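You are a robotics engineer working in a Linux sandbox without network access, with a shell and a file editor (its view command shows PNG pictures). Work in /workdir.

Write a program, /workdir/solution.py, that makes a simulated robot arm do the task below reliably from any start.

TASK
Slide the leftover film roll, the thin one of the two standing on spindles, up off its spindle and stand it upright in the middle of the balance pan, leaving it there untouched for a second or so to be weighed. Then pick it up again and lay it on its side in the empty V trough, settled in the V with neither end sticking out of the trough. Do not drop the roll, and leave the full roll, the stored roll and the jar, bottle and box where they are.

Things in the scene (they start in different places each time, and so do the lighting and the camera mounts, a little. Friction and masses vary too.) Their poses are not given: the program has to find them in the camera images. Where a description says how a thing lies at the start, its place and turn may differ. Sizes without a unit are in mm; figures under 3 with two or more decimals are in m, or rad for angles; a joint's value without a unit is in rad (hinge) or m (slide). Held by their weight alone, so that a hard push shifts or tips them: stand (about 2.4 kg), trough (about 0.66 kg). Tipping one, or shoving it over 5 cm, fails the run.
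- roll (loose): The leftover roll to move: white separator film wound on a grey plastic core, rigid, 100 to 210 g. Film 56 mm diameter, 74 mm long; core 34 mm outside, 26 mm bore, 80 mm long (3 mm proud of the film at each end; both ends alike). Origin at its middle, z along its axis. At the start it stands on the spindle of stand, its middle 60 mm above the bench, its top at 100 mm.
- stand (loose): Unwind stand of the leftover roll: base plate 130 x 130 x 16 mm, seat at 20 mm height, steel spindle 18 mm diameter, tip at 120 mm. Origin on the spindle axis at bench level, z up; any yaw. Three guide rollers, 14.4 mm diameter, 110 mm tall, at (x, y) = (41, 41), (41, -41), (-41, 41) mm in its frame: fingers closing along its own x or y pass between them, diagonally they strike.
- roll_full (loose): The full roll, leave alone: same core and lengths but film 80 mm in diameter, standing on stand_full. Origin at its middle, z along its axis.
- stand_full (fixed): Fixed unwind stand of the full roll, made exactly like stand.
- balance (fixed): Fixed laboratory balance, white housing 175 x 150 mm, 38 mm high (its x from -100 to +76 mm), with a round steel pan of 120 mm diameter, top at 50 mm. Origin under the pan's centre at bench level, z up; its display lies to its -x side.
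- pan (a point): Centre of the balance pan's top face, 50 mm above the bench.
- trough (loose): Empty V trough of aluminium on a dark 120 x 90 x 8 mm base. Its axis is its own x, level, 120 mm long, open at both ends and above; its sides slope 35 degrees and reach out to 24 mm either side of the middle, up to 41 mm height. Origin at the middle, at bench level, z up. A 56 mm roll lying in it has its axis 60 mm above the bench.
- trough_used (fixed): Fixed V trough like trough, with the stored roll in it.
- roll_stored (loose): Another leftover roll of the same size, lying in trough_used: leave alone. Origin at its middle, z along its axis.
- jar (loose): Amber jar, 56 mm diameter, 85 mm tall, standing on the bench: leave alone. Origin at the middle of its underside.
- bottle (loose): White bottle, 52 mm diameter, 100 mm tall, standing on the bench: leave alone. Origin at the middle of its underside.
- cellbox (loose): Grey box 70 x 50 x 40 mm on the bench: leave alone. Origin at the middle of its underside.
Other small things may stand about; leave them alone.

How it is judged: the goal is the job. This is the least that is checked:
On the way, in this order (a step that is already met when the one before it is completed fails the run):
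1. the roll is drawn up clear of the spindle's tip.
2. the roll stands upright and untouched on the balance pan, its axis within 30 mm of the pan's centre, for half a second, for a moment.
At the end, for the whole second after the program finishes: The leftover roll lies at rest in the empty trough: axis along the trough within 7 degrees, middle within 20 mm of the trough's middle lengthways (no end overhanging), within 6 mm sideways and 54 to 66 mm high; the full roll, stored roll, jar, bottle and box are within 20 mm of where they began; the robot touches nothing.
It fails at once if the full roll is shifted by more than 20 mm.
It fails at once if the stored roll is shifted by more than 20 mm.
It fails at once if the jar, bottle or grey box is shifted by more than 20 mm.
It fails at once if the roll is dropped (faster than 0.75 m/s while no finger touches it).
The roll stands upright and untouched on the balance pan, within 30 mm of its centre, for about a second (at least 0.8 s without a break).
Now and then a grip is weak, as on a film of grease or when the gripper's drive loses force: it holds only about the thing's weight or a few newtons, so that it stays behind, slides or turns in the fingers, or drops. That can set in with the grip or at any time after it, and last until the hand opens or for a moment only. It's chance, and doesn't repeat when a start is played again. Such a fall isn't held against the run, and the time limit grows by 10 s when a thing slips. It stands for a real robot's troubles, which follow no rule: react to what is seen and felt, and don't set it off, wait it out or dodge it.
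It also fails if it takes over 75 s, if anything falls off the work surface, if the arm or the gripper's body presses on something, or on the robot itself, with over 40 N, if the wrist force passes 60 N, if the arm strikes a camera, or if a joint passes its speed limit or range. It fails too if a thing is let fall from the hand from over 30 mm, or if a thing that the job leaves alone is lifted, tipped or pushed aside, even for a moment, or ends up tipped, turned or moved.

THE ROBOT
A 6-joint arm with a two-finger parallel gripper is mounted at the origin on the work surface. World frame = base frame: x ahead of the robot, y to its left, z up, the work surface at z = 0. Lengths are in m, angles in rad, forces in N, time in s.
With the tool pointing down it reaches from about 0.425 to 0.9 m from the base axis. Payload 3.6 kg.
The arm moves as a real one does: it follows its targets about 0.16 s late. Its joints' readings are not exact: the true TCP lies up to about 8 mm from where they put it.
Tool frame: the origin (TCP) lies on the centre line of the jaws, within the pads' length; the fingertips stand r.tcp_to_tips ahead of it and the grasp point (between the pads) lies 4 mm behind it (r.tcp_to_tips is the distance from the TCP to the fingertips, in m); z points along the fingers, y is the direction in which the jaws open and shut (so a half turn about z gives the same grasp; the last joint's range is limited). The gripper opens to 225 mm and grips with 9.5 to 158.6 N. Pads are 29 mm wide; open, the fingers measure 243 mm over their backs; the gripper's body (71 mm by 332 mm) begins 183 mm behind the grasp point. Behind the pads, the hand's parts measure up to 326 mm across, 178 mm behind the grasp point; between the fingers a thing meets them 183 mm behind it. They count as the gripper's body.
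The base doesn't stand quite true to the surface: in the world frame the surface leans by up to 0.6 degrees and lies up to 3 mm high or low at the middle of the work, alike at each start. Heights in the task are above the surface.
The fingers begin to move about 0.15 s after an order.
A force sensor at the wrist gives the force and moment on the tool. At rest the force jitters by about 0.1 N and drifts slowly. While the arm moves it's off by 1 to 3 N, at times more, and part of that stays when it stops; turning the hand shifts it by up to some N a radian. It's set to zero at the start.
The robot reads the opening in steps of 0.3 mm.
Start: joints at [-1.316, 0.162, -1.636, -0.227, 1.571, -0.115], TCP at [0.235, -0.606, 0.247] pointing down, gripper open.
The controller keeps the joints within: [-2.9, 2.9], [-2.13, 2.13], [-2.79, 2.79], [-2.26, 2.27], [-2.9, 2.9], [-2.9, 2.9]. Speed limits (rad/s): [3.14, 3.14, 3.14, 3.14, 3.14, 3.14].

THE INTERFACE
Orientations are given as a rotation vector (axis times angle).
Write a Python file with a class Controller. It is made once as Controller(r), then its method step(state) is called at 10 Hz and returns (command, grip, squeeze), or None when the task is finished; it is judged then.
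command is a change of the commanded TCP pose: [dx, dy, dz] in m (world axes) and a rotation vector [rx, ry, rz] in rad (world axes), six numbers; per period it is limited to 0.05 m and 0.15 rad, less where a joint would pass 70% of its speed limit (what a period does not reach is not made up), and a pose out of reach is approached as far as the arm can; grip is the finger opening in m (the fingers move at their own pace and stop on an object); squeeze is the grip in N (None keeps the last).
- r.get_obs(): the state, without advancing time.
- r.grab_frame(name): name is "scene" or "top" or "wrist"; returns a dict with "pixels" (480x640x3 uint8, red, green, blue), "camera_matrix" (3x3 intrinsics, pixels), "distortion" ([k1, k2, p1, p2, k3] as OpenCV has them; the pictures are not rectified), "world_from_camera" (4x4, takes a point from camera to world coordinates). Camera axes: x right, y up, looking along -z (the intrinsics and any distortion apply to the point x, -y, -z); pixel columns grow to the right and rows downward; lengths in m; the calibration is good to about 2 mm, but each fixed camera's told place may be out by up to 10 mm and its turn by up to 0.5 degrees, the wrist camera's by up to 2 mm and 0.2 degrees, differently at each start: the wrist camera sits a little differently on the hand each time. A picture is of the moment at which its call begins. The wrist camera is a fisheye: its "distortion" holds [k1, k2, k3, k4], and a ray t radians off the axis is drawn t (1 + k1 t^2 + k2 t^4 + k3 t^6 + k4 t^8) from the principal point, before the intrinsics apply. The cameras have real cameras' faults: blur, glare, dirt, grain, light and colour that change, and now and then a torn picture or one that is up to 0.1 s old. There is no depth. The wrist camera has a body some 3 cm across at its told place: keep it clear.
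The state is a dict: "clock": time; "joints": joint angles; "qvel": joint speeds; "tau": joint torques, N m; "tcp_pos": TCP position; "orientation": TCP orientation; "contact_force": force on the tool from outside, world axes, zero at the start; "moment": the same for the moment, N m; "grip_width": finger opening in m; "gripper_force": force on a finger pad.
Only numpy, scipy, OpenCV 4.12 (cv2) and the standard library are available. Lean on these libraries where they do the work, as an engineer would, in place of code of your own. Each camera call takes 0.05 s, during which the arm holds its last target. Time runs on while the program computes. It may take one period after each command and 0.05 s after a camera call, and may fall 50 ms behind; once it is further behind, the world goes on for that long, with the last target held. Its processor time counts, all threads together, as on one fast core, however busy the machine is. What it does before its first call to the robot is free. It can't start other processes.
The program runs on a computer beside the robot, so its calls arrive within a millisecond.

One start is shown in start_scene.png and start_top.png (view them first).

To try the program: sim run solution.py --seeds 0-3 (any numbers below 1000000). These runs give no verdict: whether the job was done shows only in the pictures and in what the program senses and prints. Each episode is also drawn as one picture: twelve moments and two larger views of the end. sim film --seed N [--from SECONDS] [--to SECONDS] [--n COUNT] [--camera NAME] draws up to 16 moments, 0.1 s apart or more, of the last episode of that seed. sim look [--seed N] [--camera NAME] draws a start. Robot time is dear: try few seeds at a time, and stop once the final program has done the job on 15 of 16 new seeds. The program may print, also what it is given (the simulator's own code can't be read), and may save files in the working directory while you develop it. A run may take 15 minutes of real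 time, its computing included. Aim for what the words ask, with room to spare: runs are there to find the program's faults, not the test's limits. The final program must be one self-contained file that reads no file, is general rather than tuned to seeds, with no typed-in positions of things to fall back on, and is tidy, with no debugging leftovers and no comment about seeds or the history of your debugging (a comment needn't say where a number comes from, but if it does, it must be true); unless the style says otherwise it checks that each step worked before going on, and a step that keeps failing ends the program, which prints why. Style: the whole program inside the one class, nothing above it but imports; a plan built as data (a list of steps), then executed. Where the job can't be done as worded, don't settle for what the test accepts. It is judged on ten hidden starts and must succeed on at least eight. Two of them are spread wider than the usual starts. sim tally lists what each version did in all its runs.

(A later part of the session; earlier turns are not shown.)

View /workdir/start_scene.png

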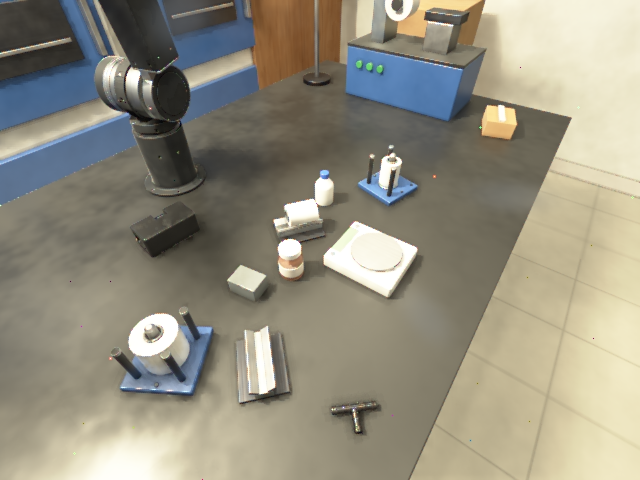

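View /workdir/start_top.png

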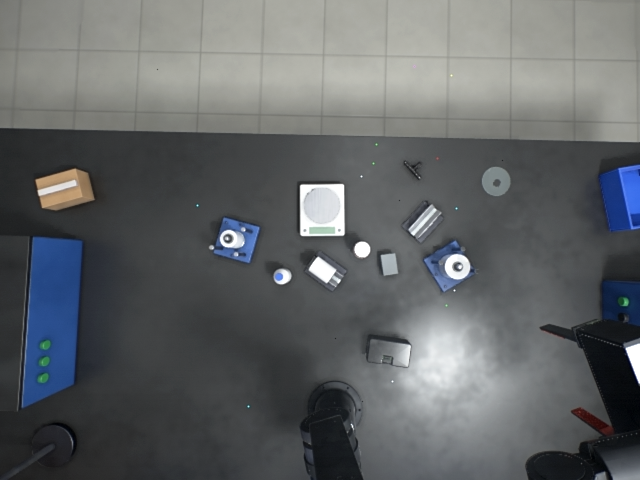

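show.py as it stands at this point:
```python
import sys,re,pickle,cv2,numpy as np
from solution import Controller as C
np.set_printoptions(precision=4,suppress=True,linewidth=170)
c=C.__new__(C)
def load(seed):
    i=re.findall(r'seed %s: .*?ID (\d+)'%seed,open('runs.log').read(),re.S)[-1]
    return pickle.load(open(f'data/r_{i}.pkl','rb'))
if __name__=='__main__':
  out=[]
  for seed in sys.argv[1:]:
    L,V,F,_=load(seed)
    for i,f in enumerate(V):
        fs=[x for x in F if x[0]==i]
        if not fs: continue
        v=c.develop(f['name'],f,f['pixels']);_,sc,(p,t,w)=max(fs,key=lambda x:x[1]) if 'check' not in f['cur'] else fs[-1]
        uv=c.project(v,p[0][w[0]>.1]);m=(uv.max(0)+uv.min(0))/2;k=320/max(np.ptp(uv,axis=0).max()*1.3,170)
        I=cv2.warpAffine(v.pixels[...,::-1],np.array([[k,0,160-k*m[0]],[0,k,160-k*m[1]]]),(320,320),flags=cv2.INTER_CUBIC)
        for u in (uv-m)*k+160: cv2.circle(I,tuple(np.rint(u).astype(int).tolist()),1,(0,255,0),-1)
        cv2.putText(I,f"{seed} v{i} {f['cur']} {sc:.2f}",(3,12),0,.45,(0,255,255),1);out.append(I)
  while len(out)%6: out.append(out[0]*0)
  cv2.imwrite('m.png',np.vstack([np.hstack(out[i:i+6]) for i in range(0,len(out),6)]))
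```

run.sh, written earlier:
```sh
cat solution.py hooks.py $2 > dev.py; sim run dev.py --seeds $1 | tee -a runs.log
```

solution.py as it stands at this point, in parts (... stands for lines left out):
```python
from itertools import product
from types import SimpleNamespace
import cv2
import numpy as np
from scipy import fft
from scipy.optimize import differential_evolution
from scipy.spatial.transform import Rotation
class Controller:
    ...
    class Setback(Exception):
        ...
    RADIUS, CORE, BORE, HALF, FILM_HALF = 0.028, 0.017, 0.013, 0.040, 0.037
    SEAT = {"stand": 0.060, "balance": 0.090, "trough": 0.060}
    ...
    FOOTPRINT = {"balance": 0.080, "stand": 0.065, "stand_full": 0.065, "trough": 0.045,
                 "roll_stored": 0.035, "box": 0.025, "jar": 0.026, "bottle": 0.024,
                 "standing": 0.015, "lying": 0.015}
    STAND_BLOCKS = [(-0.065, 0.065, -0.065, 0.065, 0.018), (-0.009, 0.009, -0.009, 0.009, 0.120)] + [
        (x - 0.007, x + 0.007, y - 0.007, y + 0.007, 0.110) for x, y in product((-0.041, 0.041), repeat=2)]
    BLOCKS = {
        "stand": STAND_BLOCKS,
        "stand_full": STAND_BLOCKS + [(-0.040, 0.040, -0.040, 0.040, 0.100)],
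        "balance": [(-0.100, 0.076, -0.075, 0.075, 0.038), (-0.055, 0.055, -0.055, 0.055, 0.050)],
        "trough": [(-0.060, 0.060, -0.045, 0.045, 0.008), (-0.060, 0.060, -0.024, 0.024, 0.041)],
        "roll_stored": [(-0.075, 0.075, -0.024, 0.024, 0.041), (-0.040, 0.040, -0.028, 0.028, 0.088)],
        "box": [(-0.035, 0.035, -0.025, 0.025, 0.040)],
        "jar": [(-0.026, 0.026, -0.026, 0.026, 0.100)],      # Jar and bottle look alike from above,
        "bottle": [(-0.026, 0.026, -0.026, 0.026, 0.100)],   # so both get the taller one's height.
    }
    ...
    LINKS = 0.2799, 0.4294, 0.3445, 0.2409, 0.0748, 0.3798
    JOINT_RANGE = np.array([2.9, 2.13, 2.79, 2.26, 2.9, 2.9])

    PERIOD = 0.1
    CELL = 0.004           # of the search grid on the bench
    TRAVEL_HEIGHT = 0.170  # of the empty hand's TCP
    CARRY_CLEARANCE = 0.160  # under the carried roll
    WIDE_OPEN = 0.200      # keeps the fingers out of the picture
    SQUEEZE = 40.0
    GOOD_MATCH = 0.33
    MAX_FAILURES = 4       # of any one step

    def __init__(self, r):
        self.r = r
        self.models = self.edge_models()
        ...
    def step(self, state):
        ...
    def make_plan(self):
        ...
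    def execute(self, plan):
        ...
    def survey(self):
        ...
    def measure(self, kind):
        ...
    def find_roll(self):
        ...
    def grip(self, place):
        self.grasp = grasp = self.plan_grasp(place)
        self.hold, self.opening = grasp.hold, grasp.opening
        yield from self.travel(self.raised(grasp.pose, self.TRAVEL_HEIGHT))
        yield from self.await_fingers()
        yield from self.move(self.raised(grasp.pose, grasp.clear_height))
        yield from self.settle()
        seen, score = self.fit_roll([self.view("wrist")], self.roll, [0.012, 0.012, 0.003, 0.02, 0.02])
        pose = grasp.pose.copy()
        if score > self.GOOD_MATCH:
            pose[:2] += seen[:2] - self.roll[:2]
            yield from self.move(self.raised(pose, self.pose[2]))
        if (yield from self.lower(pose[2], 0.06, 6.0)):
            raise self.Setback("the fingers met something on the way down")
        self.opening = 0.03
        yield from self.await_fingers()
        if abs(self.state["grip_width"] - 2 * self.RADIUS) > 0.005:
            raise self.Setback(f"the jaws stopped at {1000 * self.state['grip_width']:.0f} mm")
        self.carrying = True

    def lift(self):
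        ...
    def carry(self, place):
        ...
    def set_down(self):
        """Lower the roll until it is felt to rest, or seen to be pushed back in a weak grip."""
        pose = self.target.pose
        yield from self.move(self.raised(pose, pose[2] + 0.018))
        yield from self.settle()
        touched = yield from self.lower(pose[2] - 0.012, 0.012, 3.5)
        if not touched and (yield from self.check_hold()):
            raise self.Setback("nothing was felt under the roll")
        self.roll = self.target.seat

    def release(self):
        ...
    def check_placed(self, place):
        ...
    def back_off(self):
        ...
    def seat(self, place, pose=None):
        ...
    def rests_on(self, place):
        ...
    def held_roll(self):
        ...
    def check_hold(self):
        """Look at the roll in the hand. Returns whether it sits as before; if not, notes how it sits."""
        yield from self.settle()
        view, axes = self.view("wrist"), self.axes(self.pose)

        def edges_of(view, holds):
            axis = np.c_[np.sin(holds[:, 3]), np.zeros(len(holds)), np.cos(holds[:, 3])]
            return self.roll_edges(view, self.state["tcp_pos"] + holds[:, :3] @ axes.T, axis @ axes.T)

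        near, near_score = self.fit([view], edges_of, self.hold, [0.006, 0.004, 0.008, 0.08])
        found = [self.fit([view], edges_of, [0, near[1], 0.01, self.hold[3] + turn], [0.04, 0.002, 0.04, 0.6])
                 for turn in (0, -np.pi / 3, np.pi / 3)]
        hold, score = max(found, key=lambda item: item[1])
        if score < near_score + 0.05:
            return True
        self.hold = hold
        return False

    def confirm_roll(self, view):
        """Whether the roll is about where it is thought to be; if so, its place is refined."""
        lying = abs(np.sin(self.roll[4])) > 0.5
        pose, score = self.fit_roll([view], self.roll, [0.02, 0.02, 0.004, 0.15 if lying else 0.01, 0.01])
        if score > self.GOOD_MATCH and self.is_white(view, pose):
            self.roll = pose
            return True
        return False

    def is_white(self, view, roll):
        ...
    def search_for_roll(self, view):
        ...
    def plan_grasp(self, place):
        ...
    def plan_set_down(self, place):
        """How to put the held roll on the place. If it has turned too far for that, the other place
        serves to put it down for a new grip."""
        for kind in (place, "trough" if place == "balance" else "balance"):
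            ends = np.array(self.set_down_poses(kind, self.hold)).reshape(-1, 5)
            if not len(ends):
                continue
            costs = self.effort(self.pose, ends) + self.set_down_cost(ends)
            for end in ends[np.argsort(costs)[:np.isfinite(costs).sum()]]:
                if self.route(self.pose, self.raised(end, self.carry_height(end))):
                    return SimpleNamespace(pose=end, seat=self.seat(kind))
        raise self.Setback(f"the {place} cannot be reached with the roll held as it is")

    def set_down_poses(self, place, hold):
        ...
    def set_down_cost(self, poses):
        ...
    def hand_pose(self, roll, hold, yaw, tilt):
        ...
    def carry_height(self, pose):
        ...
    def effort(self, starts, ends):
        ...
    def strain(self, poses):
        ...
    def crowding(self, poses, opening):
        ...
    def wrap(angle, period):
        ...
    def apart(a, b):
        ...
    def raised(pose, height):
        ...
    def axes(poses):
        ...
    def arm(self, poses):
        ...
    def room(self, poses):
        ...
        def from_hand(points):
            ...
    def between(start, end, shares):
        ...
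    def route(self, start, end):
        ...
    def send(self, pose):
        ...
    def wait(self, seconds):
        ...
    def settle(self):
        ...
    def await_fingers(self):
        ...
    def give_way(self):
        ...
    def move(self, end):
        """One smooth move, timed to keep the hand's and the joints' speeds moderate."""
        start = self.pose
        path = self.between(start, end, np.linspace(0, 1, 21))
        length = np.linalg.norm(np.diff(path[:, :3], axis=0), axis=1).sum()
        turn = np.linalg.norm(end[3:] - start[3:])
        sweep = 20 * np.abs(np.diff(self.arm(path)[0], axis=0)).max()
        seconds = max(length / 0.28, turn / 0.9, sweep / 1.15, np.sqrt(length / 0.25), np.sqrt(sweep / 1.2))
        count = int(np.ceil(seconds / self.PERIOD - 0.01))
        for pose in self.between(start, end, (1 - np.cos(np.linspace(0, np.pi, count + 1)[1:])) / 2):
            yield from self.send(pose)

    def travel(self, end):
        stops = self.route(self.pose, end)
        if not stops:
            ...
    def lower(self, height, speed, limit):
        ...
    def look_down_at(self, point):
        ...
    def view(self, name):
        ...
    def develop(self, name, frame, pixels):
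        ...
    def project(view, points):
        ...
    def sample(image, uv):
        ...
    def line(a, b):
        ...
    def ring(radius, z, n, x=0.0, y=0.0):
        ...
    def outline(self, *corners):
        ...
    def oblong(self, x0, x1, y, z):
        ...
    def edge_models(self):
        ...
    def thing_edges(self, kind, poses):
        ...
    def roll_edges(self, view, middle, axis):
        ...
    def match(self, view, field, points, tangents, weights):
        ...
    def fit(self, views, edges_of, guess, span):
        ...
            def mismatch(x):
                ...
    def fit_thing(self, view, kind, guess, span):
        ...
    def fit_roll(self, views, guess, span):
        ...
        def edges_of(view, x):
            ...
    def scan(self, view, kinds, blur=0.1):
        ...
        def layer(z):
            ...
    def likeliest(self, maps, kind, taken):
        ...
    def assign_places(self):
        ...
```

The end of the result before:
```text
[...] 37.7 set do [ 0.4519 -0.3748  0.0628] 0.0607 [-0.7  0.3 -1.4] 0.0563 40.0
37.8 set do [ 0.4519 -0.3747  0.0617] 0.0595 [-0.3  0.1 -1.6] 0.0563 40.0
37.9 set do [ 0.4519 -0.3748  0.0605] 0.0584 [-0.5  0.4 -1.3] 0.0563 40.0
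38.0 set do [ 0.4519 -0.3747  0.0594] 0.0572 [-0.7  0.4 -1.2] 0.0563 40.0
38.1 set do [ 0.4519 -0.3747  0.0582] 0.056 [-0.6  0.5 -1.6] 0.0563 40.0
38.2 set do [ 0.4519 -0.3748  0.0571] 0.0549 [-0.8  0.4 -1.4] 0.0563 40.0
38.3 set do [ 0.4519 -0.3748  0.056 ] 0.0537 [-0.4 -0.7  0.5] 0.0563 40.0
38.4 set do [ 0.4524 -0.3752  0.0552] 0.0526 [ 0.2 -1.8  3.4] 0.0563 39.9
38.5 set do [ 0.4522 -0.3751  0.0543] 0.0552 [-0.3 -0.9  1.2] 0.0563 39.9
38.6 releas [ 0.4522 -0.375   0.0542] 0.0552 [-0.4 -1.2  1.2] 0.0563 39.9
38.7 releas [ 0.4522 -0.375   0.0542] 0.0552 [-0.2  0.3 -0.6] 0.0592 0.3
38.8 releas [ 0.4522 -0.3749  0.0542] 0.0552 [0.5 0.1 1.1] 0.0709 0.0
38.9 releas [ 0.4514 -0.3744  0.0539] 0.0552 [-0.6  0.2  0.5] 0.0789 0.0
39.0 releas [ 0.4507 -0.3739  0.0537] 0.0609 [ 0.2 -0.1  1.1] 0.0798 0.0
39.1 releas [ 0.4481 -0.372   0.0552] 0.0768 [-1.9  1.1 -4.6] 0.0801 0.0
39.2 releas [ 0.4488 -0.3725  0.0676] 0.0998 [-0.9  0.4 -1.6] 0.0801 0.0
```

```bash
cd /workdir; cat > ed.py <<'E'
def edit(*pairs):
    s=open('solution.py').read()
    for a,b in pairs:
        assert s.count(a)==1,(s.count(a),a)
        s=s.replace(a,b)
    open('solution.py','w').write(s)
def cut(a,b):
    s=open('solution.py').read(); i=s.index(a); return s[i:s.index(b,i)]
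E
python3 - <<'E'
from ed import *
edit(("SQUEEZE = 40.0","SQUEEZE = 28.0"),
('self.roll, [0.012, 0.012, 0.003, 0.02, 0.02])','self.roll, [0.016, 0.016, 0.016, 0.02, 0.01])'),
('''            pose[:2] += seen[:2] - self.roll[:2]
''','''            pose[:3] += seen[:3] - self.roll[:3]
'''),
(cut("        near, near_score = ","    def confirm_roll"),'''        before = self.hold
        hold, score = self.fit([view], edges_of, before, [0.012, 0.004, 0.012, 0.002])
        if score < 0.42 or np.abs(hold - before).max() > 0.005:
            for turn in np.arange(6) * np.pi / 6:
                other, match = self.fit([view], edges_of, [0, hold[1], 0.005, before[3] + turn],
                                        [0.04, 0.002, 0.04, 0.3])
                if match > score + 0.03:
                    hold, score = other, match
        self.hold = hold
        return np.abs(hold - before)[:3].max() < 0.005 and abs(hold[3] - before[3]) < 0.08

'''),
('''[0.02, 0.02, 0.004, 0.15 if lying else 0.01, 0.01])
        if score > self.GOOD_MATCH and self.is_white(view, pose):
            self.roll = pose
''','''[0.02, 0.02, 0.008, 0.15 if lying else 0.01, 0.01])
        if score > self.GOOD_MATCH and self.is_white(view, pose):
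            self.roll = np.array([pose[0], pose[1], self.roll[2], pose[3], self.roll[4]])
'''),
('''        yield from self.settle()
        touched =''','''        yield from self.settle()
        self.fit_thing(self.view("wrist"), self.target.kind, self.things[self.target.kind], [0.015, 0.015, 0.012, 0.04])
        touched ='''),
("SimpleNamespace(pose=end, seat=self.seat(kind))","SimpleNamespace(pose=end, kind=kind)"),
("self.roll = self.target.seat","self.roll = self.seat(self.target.kind)"),
('''count + 1)[1:])) / 2):
            yield from self.send(pose)
''','''count + 1)[1:])) / 2):
            yield from self.send(pose)
            if end[2] < start[2] + 0.03 and np.linalg.norm(self.state["contact_force"]) > 16:
                yield from self.send(np.r_[self.state["tcp_pos"], pose[3:]])
                raise self.Setback("the hand ran into something")
'''))
E
bash run.sh 2-5; python3 show.py 2 3 4 5
```

View /workdir/m.png

```text
seed 2: ran (53.73 s, 3.08 s of it while the program computed)
  peaks (forces smoothed over 0.04 s; joint_speed as a share of its limit): {'wrist_N': 12.82, 'joint_speed': 0.46}
  printed:
    ID 217389708
    [0.1] survey
    [0.2] measure trough
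         fit v 1 [ 0.6881 -0.0917 -0.0066  2.4982] d [-13.9   4.3  -6.6] 0.57
         fit v 1 [ 0.7058 -0.0948  0.0655  2.5003  1.5584] d [17.7 -3.2 12.2] 0.36
    [3.9] measure balance
         fit v 2 [ 0.5155  0.3973 -0.0073  5.9756] d [-18.5  -2.7  -7.3] 0.67
    [6.4] measure stand
         fit v 3 [ 0.5662  0.0966 -0.0097  1.2342] d [-15.8   4.6  -9.7] 0.71
         fit v 3 [ 0.5654  0.0969 -0.0114  1.2357] d [-0.8  0.2 -1.6] 0.51
    [8.2] find roll for balance
         fit v 4 [ 0.5665  0.0964  0.051   1.2319 -0.0007] d [ 0.3 -0.2  0.8] 0.72
    [9.3] grip for balance
         grasp [ 0.5665  0.0964  0.0403 -0.3366  0.    ] [ 0.    0.   -0.01  0.  ] 0.084 0.01
         fit v 5 [0.5661 0.0967 0.0533 1.2416 0.0006] d [-0.3  0.3  3.1] 0.71
         lower False above limit 1.0 [ 0.5668  0.0963  0.0433 -0.3366  0.    ]
    [13.9] lift for balance
         fit v 6 [-0.     -0.0005 -0.0093 -0.0025] d [-0.  -0.5  0.7] 0.53
    [15.7] carry to balance
         fit v 7 [-0.0012 -0.0012 -0.0061 -0.0049] d [-1.2 -0.7  3.1] 0.64
    [17.7] set down on balance
         fit v 8 [ 0.516   0.3966 -0.0082  5.9757] d [ 0.5 -0.8 -0.8] 0.56
         lower True above limit 14.0 [0.5157 0.3969 0.0754 0.4779 0.0025]
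    [20.9] release on balance
    [22.0] leave on balance
    [23.2] check roll on balance
         fit v 9 [ 0.5154  0.3964 -0.0075  5.9739] d [-0.  -1.  -0.2] 0.64
         fit v 9 [0.5171 0.3972 0.0774 5.9791 0.0026] d [ 1.7 -0.1 -5.3] 0.61
    [24.2] find roll for trough
         fit v 10 [0.5171 0.3972 0.0773 5.9854 0.0032] d [ 0.  -0.  -5.4] 0.62
    [24.2] grip for trough
         grasp [ 0.5163  0.4005  0.0807 -1.309  -1.0472] [ 0.      0.     -0.004   1.0472] 0.09 0.06
         fit v 11 [ 0.5241  0.4039  0.097   5.9653 -0.0074] d [ 7.   6.7 14.3] 0.41
         lower False above limit 1.3 [ 0.5322  0.363   0.095  -1.309  -1.0472]
    30.2 s: 'grip for trough' failed: the jaws stopped at 31 mm
    [31.6] find roll for trough
         fit v 12 [ 0.5178  0.3989  0.0774  5.9849 -0.0063] d [ 0.6  1.7 -5.3] 0.66
    [33.6] grip for trough
         grasp [ 0.5169  0.4022  0.0807 -1.309  -1.0472] [ 0.      0.     -0.004   1.0472] 0.09 0.07
         fit v 13 [ 0.5171  0.4189  0.0902  5.9873 -0.012 ] d [-0.7 20.   7.5] 0.45
         lower False above limit 2.4 [ 0.5209  0.3989  0.0882 -1.309  -1.0472]
    [38.0] lift for trough
         fit v 14 [-0.0043 -0.0008  0.0074  1.0448] d [-4.3 -0.8 11.4] 0.5
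         fit v 14 [-0.0044 -0.0009  0.0025  0.9412] d [-4.4 -0.  -2.5] 0.56
         fit v 14 [-0.0026 -0.0006  0.0081  1.2018] d [-2.6  0.3  3.1] 0.38
         fit v 14 [-0.0075 -0.0018  0.0334  1.7625] d [-7.5 -0.9 28.4] 0.22
         fit v 14 [-0.0207  0.0011 -0.0178  2.6459] d [-20.7   2.  -22.8] 0.22
         fit v 14 [ 0.002  -0.0005 -0.0122  3.4665] d [  2.    0.4 -17.2] 0.2
         fit v 14 [-0.0009 -0.0008 -0.0226  4.0124] d [ -0.9   0.1 -27.6] 0.42
    [39.5] carry to trough
         fit v 15 [-0.0042 -0.0006  0.0053  0.9398] d [0.3 0.2 2.9] 0.47
    [45.2] set down on trough
         fit v 16 [ 0.6897 -0.0927 -0.0068  2.5144] d [ 1.7 -1.  -0.2] 0.23
         lower True above limit 10.4 [ 0.6892 -0.0937  0.0568 -0.6434  0.6296]
    [48.8] release on trough
    [49.9] leave on trough
    [50.2] check roll on trough
         fit v 17 [ 0.6876 -0.0918 -0.005   2.4937] d [-0.5 -0.2  1.6] 0.37
         fit v 17 [ 0.6874 -0.0917  0.0506  2.5109  1.582 ] d [-0.7 -0.  -2.7] 0.68
    Done: the roll was weighed and lies in the trough.
seed 3: ran (41.5 s, 2.25 s of it while the program computed)
  peaks (forces smoothed over 0.04 s; joint_speed as a share of its limit): {'wrist_N': 29.94, 'joint_speed': 0.48}
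  printed:
    ID 217389651
    [0.1] survey
    [0.2] measure trough
         fit v 1 [ 0.5386  0.0281 -0.0031  0.0382] d [-3.4 12.1 -3.1] 0.53
         fit v 1 [0.5234 0.0352 0.0691 0.0319 1.5491] d [-15.2   7.1  12.2] 0.34
    [4.0] measure balance
         fit v 2 [ 0.6535 -0.1438 -0.0095  6.1233] d [-4.5 12.2 -9.5] 0.7
    [5.8] measure stand
         fit v 3 [ 0.4308 -0.2787 -0.0096  0.5224] d [ 0.8 13.3 -9.6] 0.74
         fit v 3 [ 0.4308 -0.2783 -0.0106  0.5209] d [ 0.   0.4 -0.9] 0.55
    [7.5] find roll for balance
         fit v 4 [ 0.431  -0.2792  0.0525  0.5128  0.004 ] d [ 0.2 -0.6  2.1] 0.72
    [7.5] grip for balance
         grasp [ 0.4309 -0.2793  0.0404 -1.0484  0.    ] [ 0.    0.   -0.01  0.  ] 0.084 0.01
         fit v 5 [ 0.4309 -0.2786  0.0567  0.5112  0.0011] d [-0.1  0.7  6.3] 0.71
         lower False above limit 1.0 [ 0.4314 -0.28    0.0467 -1.0484  0.    ]
    [12.6] lift for balance
         fit v 6 [-0.0015 -0.0017 -0.0051 -0.0025] d [-1.5 -1.7  4.9] 0.65
    [14.4] carry to balance
         fit v 7 [-0.0024 -0.0018 -0.0033 -0.0049] d [-0.9 -0.1  1.8] 0.6
    [16.5] set down on balance
         fit v 8 [ 0.6538 -0.144  -0.0092  6.121 ] d [ 0.3 -0.2  0.3] 0.49
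         lower True above limit 12.8 [ 0.653  -0.1461  0.0763 -0.9453  0.0025]
    [19.8] release on balance
    [20.9] leave on balance
    [22.1] check roll on balance
         fit v 9 [ 0.6534 -0.1436 -0.0094  6.1244] d [-0.1  0.3  0. ] 0.68
         fit v 9 [ 0.6552 -0.1452  0.0804  6.1218  0.0043] d [ 1.7 -1.3 -0.1] 0.69
    [23.0] find roll for trough
         fit v 10 [ 0.6552 -0.1452  0.0802  6.124   0.0044] d [ 0.  -0.  -0.3] 0.7
    [23.0] grip for trough
         grasp [ 0.6552 -0.148   0.0777 -1.5708  0.7854] [-0.      0.     -0.004  -0.7854] 0.09 0.08
         fit v 11 [ 0.6542 -0.1486  0.0811  6.1019 -0.0113] d [-1.  -3.4  0.6] 0.73
         lower False above limit 0.9 [ 0.6542 -0.1511  0.0783 -1.5708  0.7854]
    [27.7] lift for trough
         fit v 12 [-0.0005 -0.0016 -0.0026 -0.7877] d [-0.5 -1.6  1.4] 0.74
    [29.3] carry to trough
         fit v 13 [-0.0004 -0.0014 -0.0041 -0.79  ] d [ 0.1  0.2 -1.5] 0.66
    [32.7] set down on trough
         fit v 14 [ 0.5441  0.0285  0.0024 -0.0037] d [5.4 0.4 5.5] 0.19
         lower True above limit 12.3 [ 0.5372  0.0264  0.0552  0.0382 -0.7831]
    [36.1] release on trough
    [37.2] leave on trough
    [37.5] check roll on trough
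         fit v 15 [ 0.5377  0.029  -0.0016  0.0366] d [-0.9  0.9  1.5] 0.37
         fit v 15 [0.5397 0.0289 0.0562 0.024  1.56  ] d [ 1.1  0.8 -0.7] 0.69
    Done: the roll was weighed and lies in the trough.
seed 4: ran (44.71 s, 3.06 s of it while the program computed)
  peaks (forces smoothed over 0.04 s; joint_speed as a share of its limit): {'wrist_N': 25.65, 'joint_speed': 0.4}
  printed:
    ID 217389651
    [0.1] survey
    [0.2] measure trough
         fit v 1 [ 0.5566  0.2427 -0.0096  0.0326] d [-1.4  6.7 -9.6] 0.62
         fit v 1 [0.5405 0.2487 0.0525 0.0138 1.5494] d [-16.2   6.    2. ] 0.33
    [4.8] measure balance
         fit v 2 [ 0.6435 -0.1213 -0.0122  6.1192] d [  5.5   2.7 -12.2] 0.71
    [6.9] measure stand
         fit v 3 [ 0.5207  0.4172 -0.0086  1.3978] d [-1.3  5.2 -8.6] 0.7
         fit v 3 [ 0.52    0.4173 -0.0108  1.399 ] d [-0.7  0.2 -2.3] 0.51
    [9.4] find roll for balance
         fit v 4 [0.5213 0.4173 0.0562 1.3989 0.0085] d [0.6 0.1 4.8] 0.81
    [9.4] grip for balance
         grasp [ 0.5213  0.4172  0.0414 -0.173   0.    ] [ 0.    0.   -0.01  0.  ] 0.084 0.0
         fit v 5 [ 0.5205  0.4173  0.0604  1.4067 -0.0062] d [-0.8  0.1  8.9] 0.75
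         lower False above limit 0.9 [ 0.5225  0.4165  0.0504 -0.173   0.    ]
    [14.5] lift for balance
         fit v 6 [-0.0012 -0.0007 -0.0038 -0.0024] d [-1.2 -0.7  6.2] 0.72
         fit v 6 [-0.0022 -0.0008 -0.0039 -0.0343] d [-2.2 -0.1 -8.9] 0.78
         fit v 6 [ 0.0086  0.0003 -0.0167  0.1499] d [  8.6   1.1 -21.7] 0.55
         fit v 6 [-0.0258 -0.0007 -0.0187  0.8387] d [-25.8   0.1 -23.7] 0.4
         fit v 6 [ 0.0361 -0.0023 -0.0167  1.609 ] d [ 36.1  -1.5 -21.7] 0.42
         fit v 6 [-0.0236 -0.0006 -0.0119  2.4357] d [-23.6   0.1 -16.9] 0.53
         fit v 6 [-0.0178 -0.0013  0.0009  2.7211] d [-17.8  -0.5  -4.1] 0.62
    [16.2] carry to balance
         fit v 7 [-0.002  -0.0006 -0.0036 -0.0319] d [0.1 0.2 0.3] 0.64
    [19.9] set down on balance
         fit v 8 [ 0.6443 -0.1227 -0.011   6.1184] d [ 0.7 -1.4  1.2] 0.56
         lower True above limit 16.2 [ 0.6424 -0.1235  0.0783 -1.7348  0.0343]
    [23.1] release on balance
    [24.1] leave on balance
    [25.4] check roll on balance
         fit v 9 [ 0.6434 -0.1226 -0.012   6.1185] d [-0.1 -1.3  0.1] 0.68
         fit v 9 [ 0.6447 -0.124   0.0764  6.1129  0.0074] d [ 1.2 -2.7 -1.5] 0.63
    [26.2] find roll for trough
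         fit v 10 [ 0.6448 -0.1239  0.0774  6.1026  0.0064] d [ 0.1  0.1 -0.4] 0.64
    [26.2] grip for trough
         grasp [ 0.6448 -0.127   0.0754 -1.5708  0.9163] [-0.      0.     -0.004  -0.9163] 0.09 0.06
         fit v 11 [ 0.6443 -0.1293  0.0805  6.1099 -0.0085] d [-0.4 -5.4  2.7] 0.71
         lower False above limit 0.9 [ 0.6442 -0.1307  0.0781 -1.5708  0.9163]
    [30.8] lift for trough
         fit v 12 [-0.0005 -0.0011 -0.0038 -0.9147] d [-0.5 -1.1  0.2] 0.73
    [32.4] carry to trough
         fit v 13 [-0.0008 -0.0014 -0.0024 -0.917 ] d [-0.3 -0.3  1.5] 0.56
    [36.7] set down on trough
         fit v 14 [0.5616 0.2417 0.0021 0.0396] d [ 5.  -1.  11.7] 0.3
         lower True above limit 18.2 [ 0.5547  0.2415  0.0536  0.0326 -0.6561]
    [39.5] release on trough
    [40.6] leave on trough
    [40.9] check roll on trough
         fit v 15 [ 0.556   0.2432 -0.0079  0.0315] d [-0.6  0.5  1.6] 0.38
         fit v 15 [0.557  0.2432 0.051  0.0346 1.5608] d [0.4 0.5 0.6] 0.71
    Done: the roll was weighed and lies in the trough.
seed 5: ran (60.31 s, 5.31 s of it while the program computed)
  peaks (forces smoothed over 0.04 s; joint_speed as a share of its limit): {'wrist_N': 9.22, 'joint_speed': 0.5}
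  printed:
    ID 217389616
    [0.1] survey
    [0.2] measure trough
         fit v 1 [ 0.4961 -0.0616 -0.0017  0.8016] d [-1.9  2.4 -1.7] 0.53
         fit v 1 [ 0.4798 -0.068   0.0658  0.7688  1.5478] d [-16.3  -6.4   7.5] 0.31
    [3.7] measure balance
         fit v 2 [ 0.3964 -0.2255 -0.0103  5.942 ] d [  2.4  -1.5 -10.3] 0.74
    [5.3] measure stand
         fit v 3 [ 0.3878  0.301  -0.0086  0.8219] d [-6.2  1.  -8.6] 0.73
         fit v 3 [ 0.3872  0.301  -0.0111  0.8242] d [-0.5 -0.  -2.5] 0.52
    [7.8] find roll for balance
         fit v 4 [ 0.3879  0.3005  0.0537  0.8232 -0.0065] d [ 0.2 -0.5  2.4] 0.76
    [7.8] grip for balance
         grasp [ 0.388   0.3005  0.0414 -0.7489  0.    ] [ 0.    0.   -0.01  0.  ] 0.084 0.01
         fit v 5 [ 0.3878  0.3019  0.0565  0.8414 -0.0041] d [-0.2  1.4  5.2] 0.72
         lower False above limit 1.0 [ 0.3885  0.3008  0.0465 -0.7489  0.    ]
    [12.9] lift for balance
         fit v 6 [-0.0009 -0.0009 -0.0055 -0.0024] d [-0.9 -0.9  4.5] 0.66
    [14.7] carry to balance
         fit v 7 [-0.     -0.0002 -0.0057 -0.0044] d [ 0.8  0.7 -0.2] 0.61
    [17.6] set down on balance
         fit v 8 [ 0.3957 -0.2253 -0.0102  5.9411] d [-0.7  0.2  0.1] 0.56
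         lower True above limit 14.2 [ 0.3952 -0.2251  0.0765 -2.6973  0.0024]
    [20.9] release on balance
    [22.0] leave on balance
    [23.2] check roll on balance
         fit v 9 [ 0.3946 -0.2247 -0.0099  5.942 ] d [-1.8  0.8  0.4] 0.72
         fit v 9 [ 0.396  -0.2262  0.0802  5.945  -0.0006] d [-0.4 -0.7  0.5] 0.67
    [24.2] find roll for trough
         fit v 10 [ 0.3958 -0.2262  0.0808  5.944  -0.0006] d [-0.2 -0.   1.1] 0.66
    [24.2] grip for trough
         grasp [ 0.398  -0.224   0.0773 -2.3562 -0.9163] [ 0.      0.     -0.004   0.9163] 0.09 0.06
         fit v 11 [ 0.4101 -0.2186  0.0853  5.9268 -0.0026] d [14.3  7.6  5.6] 0.69
         lower False above limit 1.0 [ 0.4033 -0.2243  0.0829 -2.3562 -0.9163]
    [29.0] lift for trough
         fit v 12 [ 0.001  -0.0004 -0.003   0.9139] d [ 1.  -0.4  1. ] 0.58
    [30.6] carry to trough
         fit v 13 [-0.0059  0.0003  0.0114  0.9115] d [-6.9  0.7 14.4] 0.47
         fit v 13 [-0.0077  0.0002  0.0153  0.8963] d [-7.7 -0.1 10.3] 0.49
         fit v 13 [-0.0012  0.0003  0.0197  1.1139] d [-1.2  0.  14.7] 0.4
         fit v 13 [-0.0215 -0.0021  0.0549  2.3302] d [-21.5  -2.3  49.9] 0.26
         fit v 13 [-0.0022  0.0004  0.031   2.4271] d [-2.2  0.2 26. ] 0.31
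         fit v 13 [-0.0112 -0.0002 -0.0306  3.331 ] d [-11.2  -0.5 -35.6] 0.3
         fit v 13 [-0.0068  0.0007  0.0503  3.8741] d [-6.8  0.5 45.3] 0.31
         fit v 14 [-0.0081  0.0003  0.0172  0.9094] d [-2.2  0.1  5.8] 0.47
         fit v 14 [-0.0086  0.0005  0.0182  0.884 ] d [-8.6  0.1 13.2] 0.49
         fit v 14 [-0.0008  0.0004  0.0241  1.1875] d [-0.8  0.1 19.1] 0.4
         fit v 14 [-0.0104  0.0006  0.04    2.3122] d [-10.4   0.2  35. ] 0.26
         fit v 14 [-0.0022  0.0004  0.0312  2.4277] d [-2.2  0.1 26.2] 0.31
         fit v 14 [0.0139 0.0009 0.0444 3.3656] d [13.9  0.5 39.4] 0.25
         fit v 14 [-0.0092  0.001  -0.0271  3.6035] d [ -9.2   0.7 -32.1] 0.31
         fit v 15 [-0.0078  0.0004  0.0163  0.907 ] d [ 0.3  0.1 -0.9] 0.46
    [36.8] set down on trough
         fit v 16 [ 0.4998 -0.0568  0.0125  0.7851] d [ 3.7  4.8 14.3] 0.24
         lower False above limit 0.7 [ 0.4992 -0.0588  0.0648 -2.34    0.6614]
         fit v 17 [-0.0001 -0.0007  0.0013  0.9088] d [  7.7  -1.1 -15. ] 0.51
         fit v 17 [-0.0003  0.0002  0.0173  1.1151] d [-0.3  0.9 12.3] 0.5
         fit v 17 [0.     0.0003 0.0198 1.1546] d [ 0.   1.  14.8] 0.5
         fit v 17 [0.0244 0.0009 0.0409 1.6671] d [24.4  1.6 35.9] 0.34
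         fit v 17 [0.0001 0.0005 0.0269 2.409 ] d [ 0.1  1.1 21.9] 0.37
         fit v 17 [0.0088 0.0001 0.0341 2.8206] d [ 8.8  0.8 29.1] 0.32
         fit v 17 [ 0.0016 -0.0001 -0.0034  3.8966] d [ 1.6  0.6 -8.4] 0.48
    [41.3] release on trough
    [43.3] leave on trough
    [43.6] check roll on trough
         fit v 18 [ 0.4892 -0.0669 -0.0042  0.8151] d [-6.8 -5.3 -2.5] 0.32
         fit v 18 [ 0.5003 -0.056   0.0567  0.8018  1.5589] d [ 4.2  5.6 -1.6] 0.67
    44.9 s: 'check roll on trough' failed: the roll is not resting properly on the trough
    [45.6] find roll for trough
         fit v 19 [ 0.5002 -0.056   0.0555  0.797   1.5595] d [-0.1 -0.  -2.8] 0.67
    [45.6] grip for trough
         grasp [ 0.4998 -0.0564  0.0543 -2.3446  0.1309] [ 0.      0.     -0.004   1.4399] 0.084 0.04
         fit v 20 [ 0.5    -0.0565  0.0574  0.8002  1.5632] d [-0.2 -0.6 -0.9] 0.68
         lower False above limit 1.0 [ 0.4998 -0.0569  0.0534 -2.3446  0.1309]
    [49.8] lift for trough
         fit v 21 [-0.0008 -0.0002 -0.002   1.4414] d [-0.8 -0.2  2. ] 0.58
    [51.6] carry to trough
         fit v 22 [-0.0007 -0.0001 -0.0018  1.4435] d [0.1 0.1 0.2] 0.58
    [52.8] set down on trough
         fit v 23 [ 0.4919 -0.0606 -0.0056  0.8057] d [ 2.7  6.3 -1.4] 0.3
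         lower True above limit 12.1 [ 0.4884 -0.0675  0.0547 -2.3265  0.1294]
    [56.3] release on trough
    [57.4] leave on trough
    [57.7] check roll on trough
         fit v 24 [ 0.4935 -0.0611 -0.0027  0.8207] d [4.2 5.7 1.5] 0.35
         fit v 24 [ 0.4891 -0.0662  0.0558  0.8149  1.5637] d [-0.1  0.7 -0. ] 0.69
    Done: the roll was weighed and lies in the trough.
seed 2 drawn, picture: /workdir/pics/film_6_2.png
seed 3 drawn, picture: /workdir/pics/film_6_3.png
seed 4 drawn, picture: /workdir/pics/film_6_4.png
seed 5 drawn, picture: /workdir/pics/film_6_5.png
4 run
Traceback (most recent call last):
  File "/workdir/show.py", line 16, in <module>
    uv=c.project(v,p[0][w[0]>.1]);m=(uv.max(0)+uv.min(0))/2;k=320/max(np.ptp(uv,axis=0).max()*1.3,170)
                                     ~~~~~~^^^
ValueError: zero-size array to reduction operation maximum which has no identity
```

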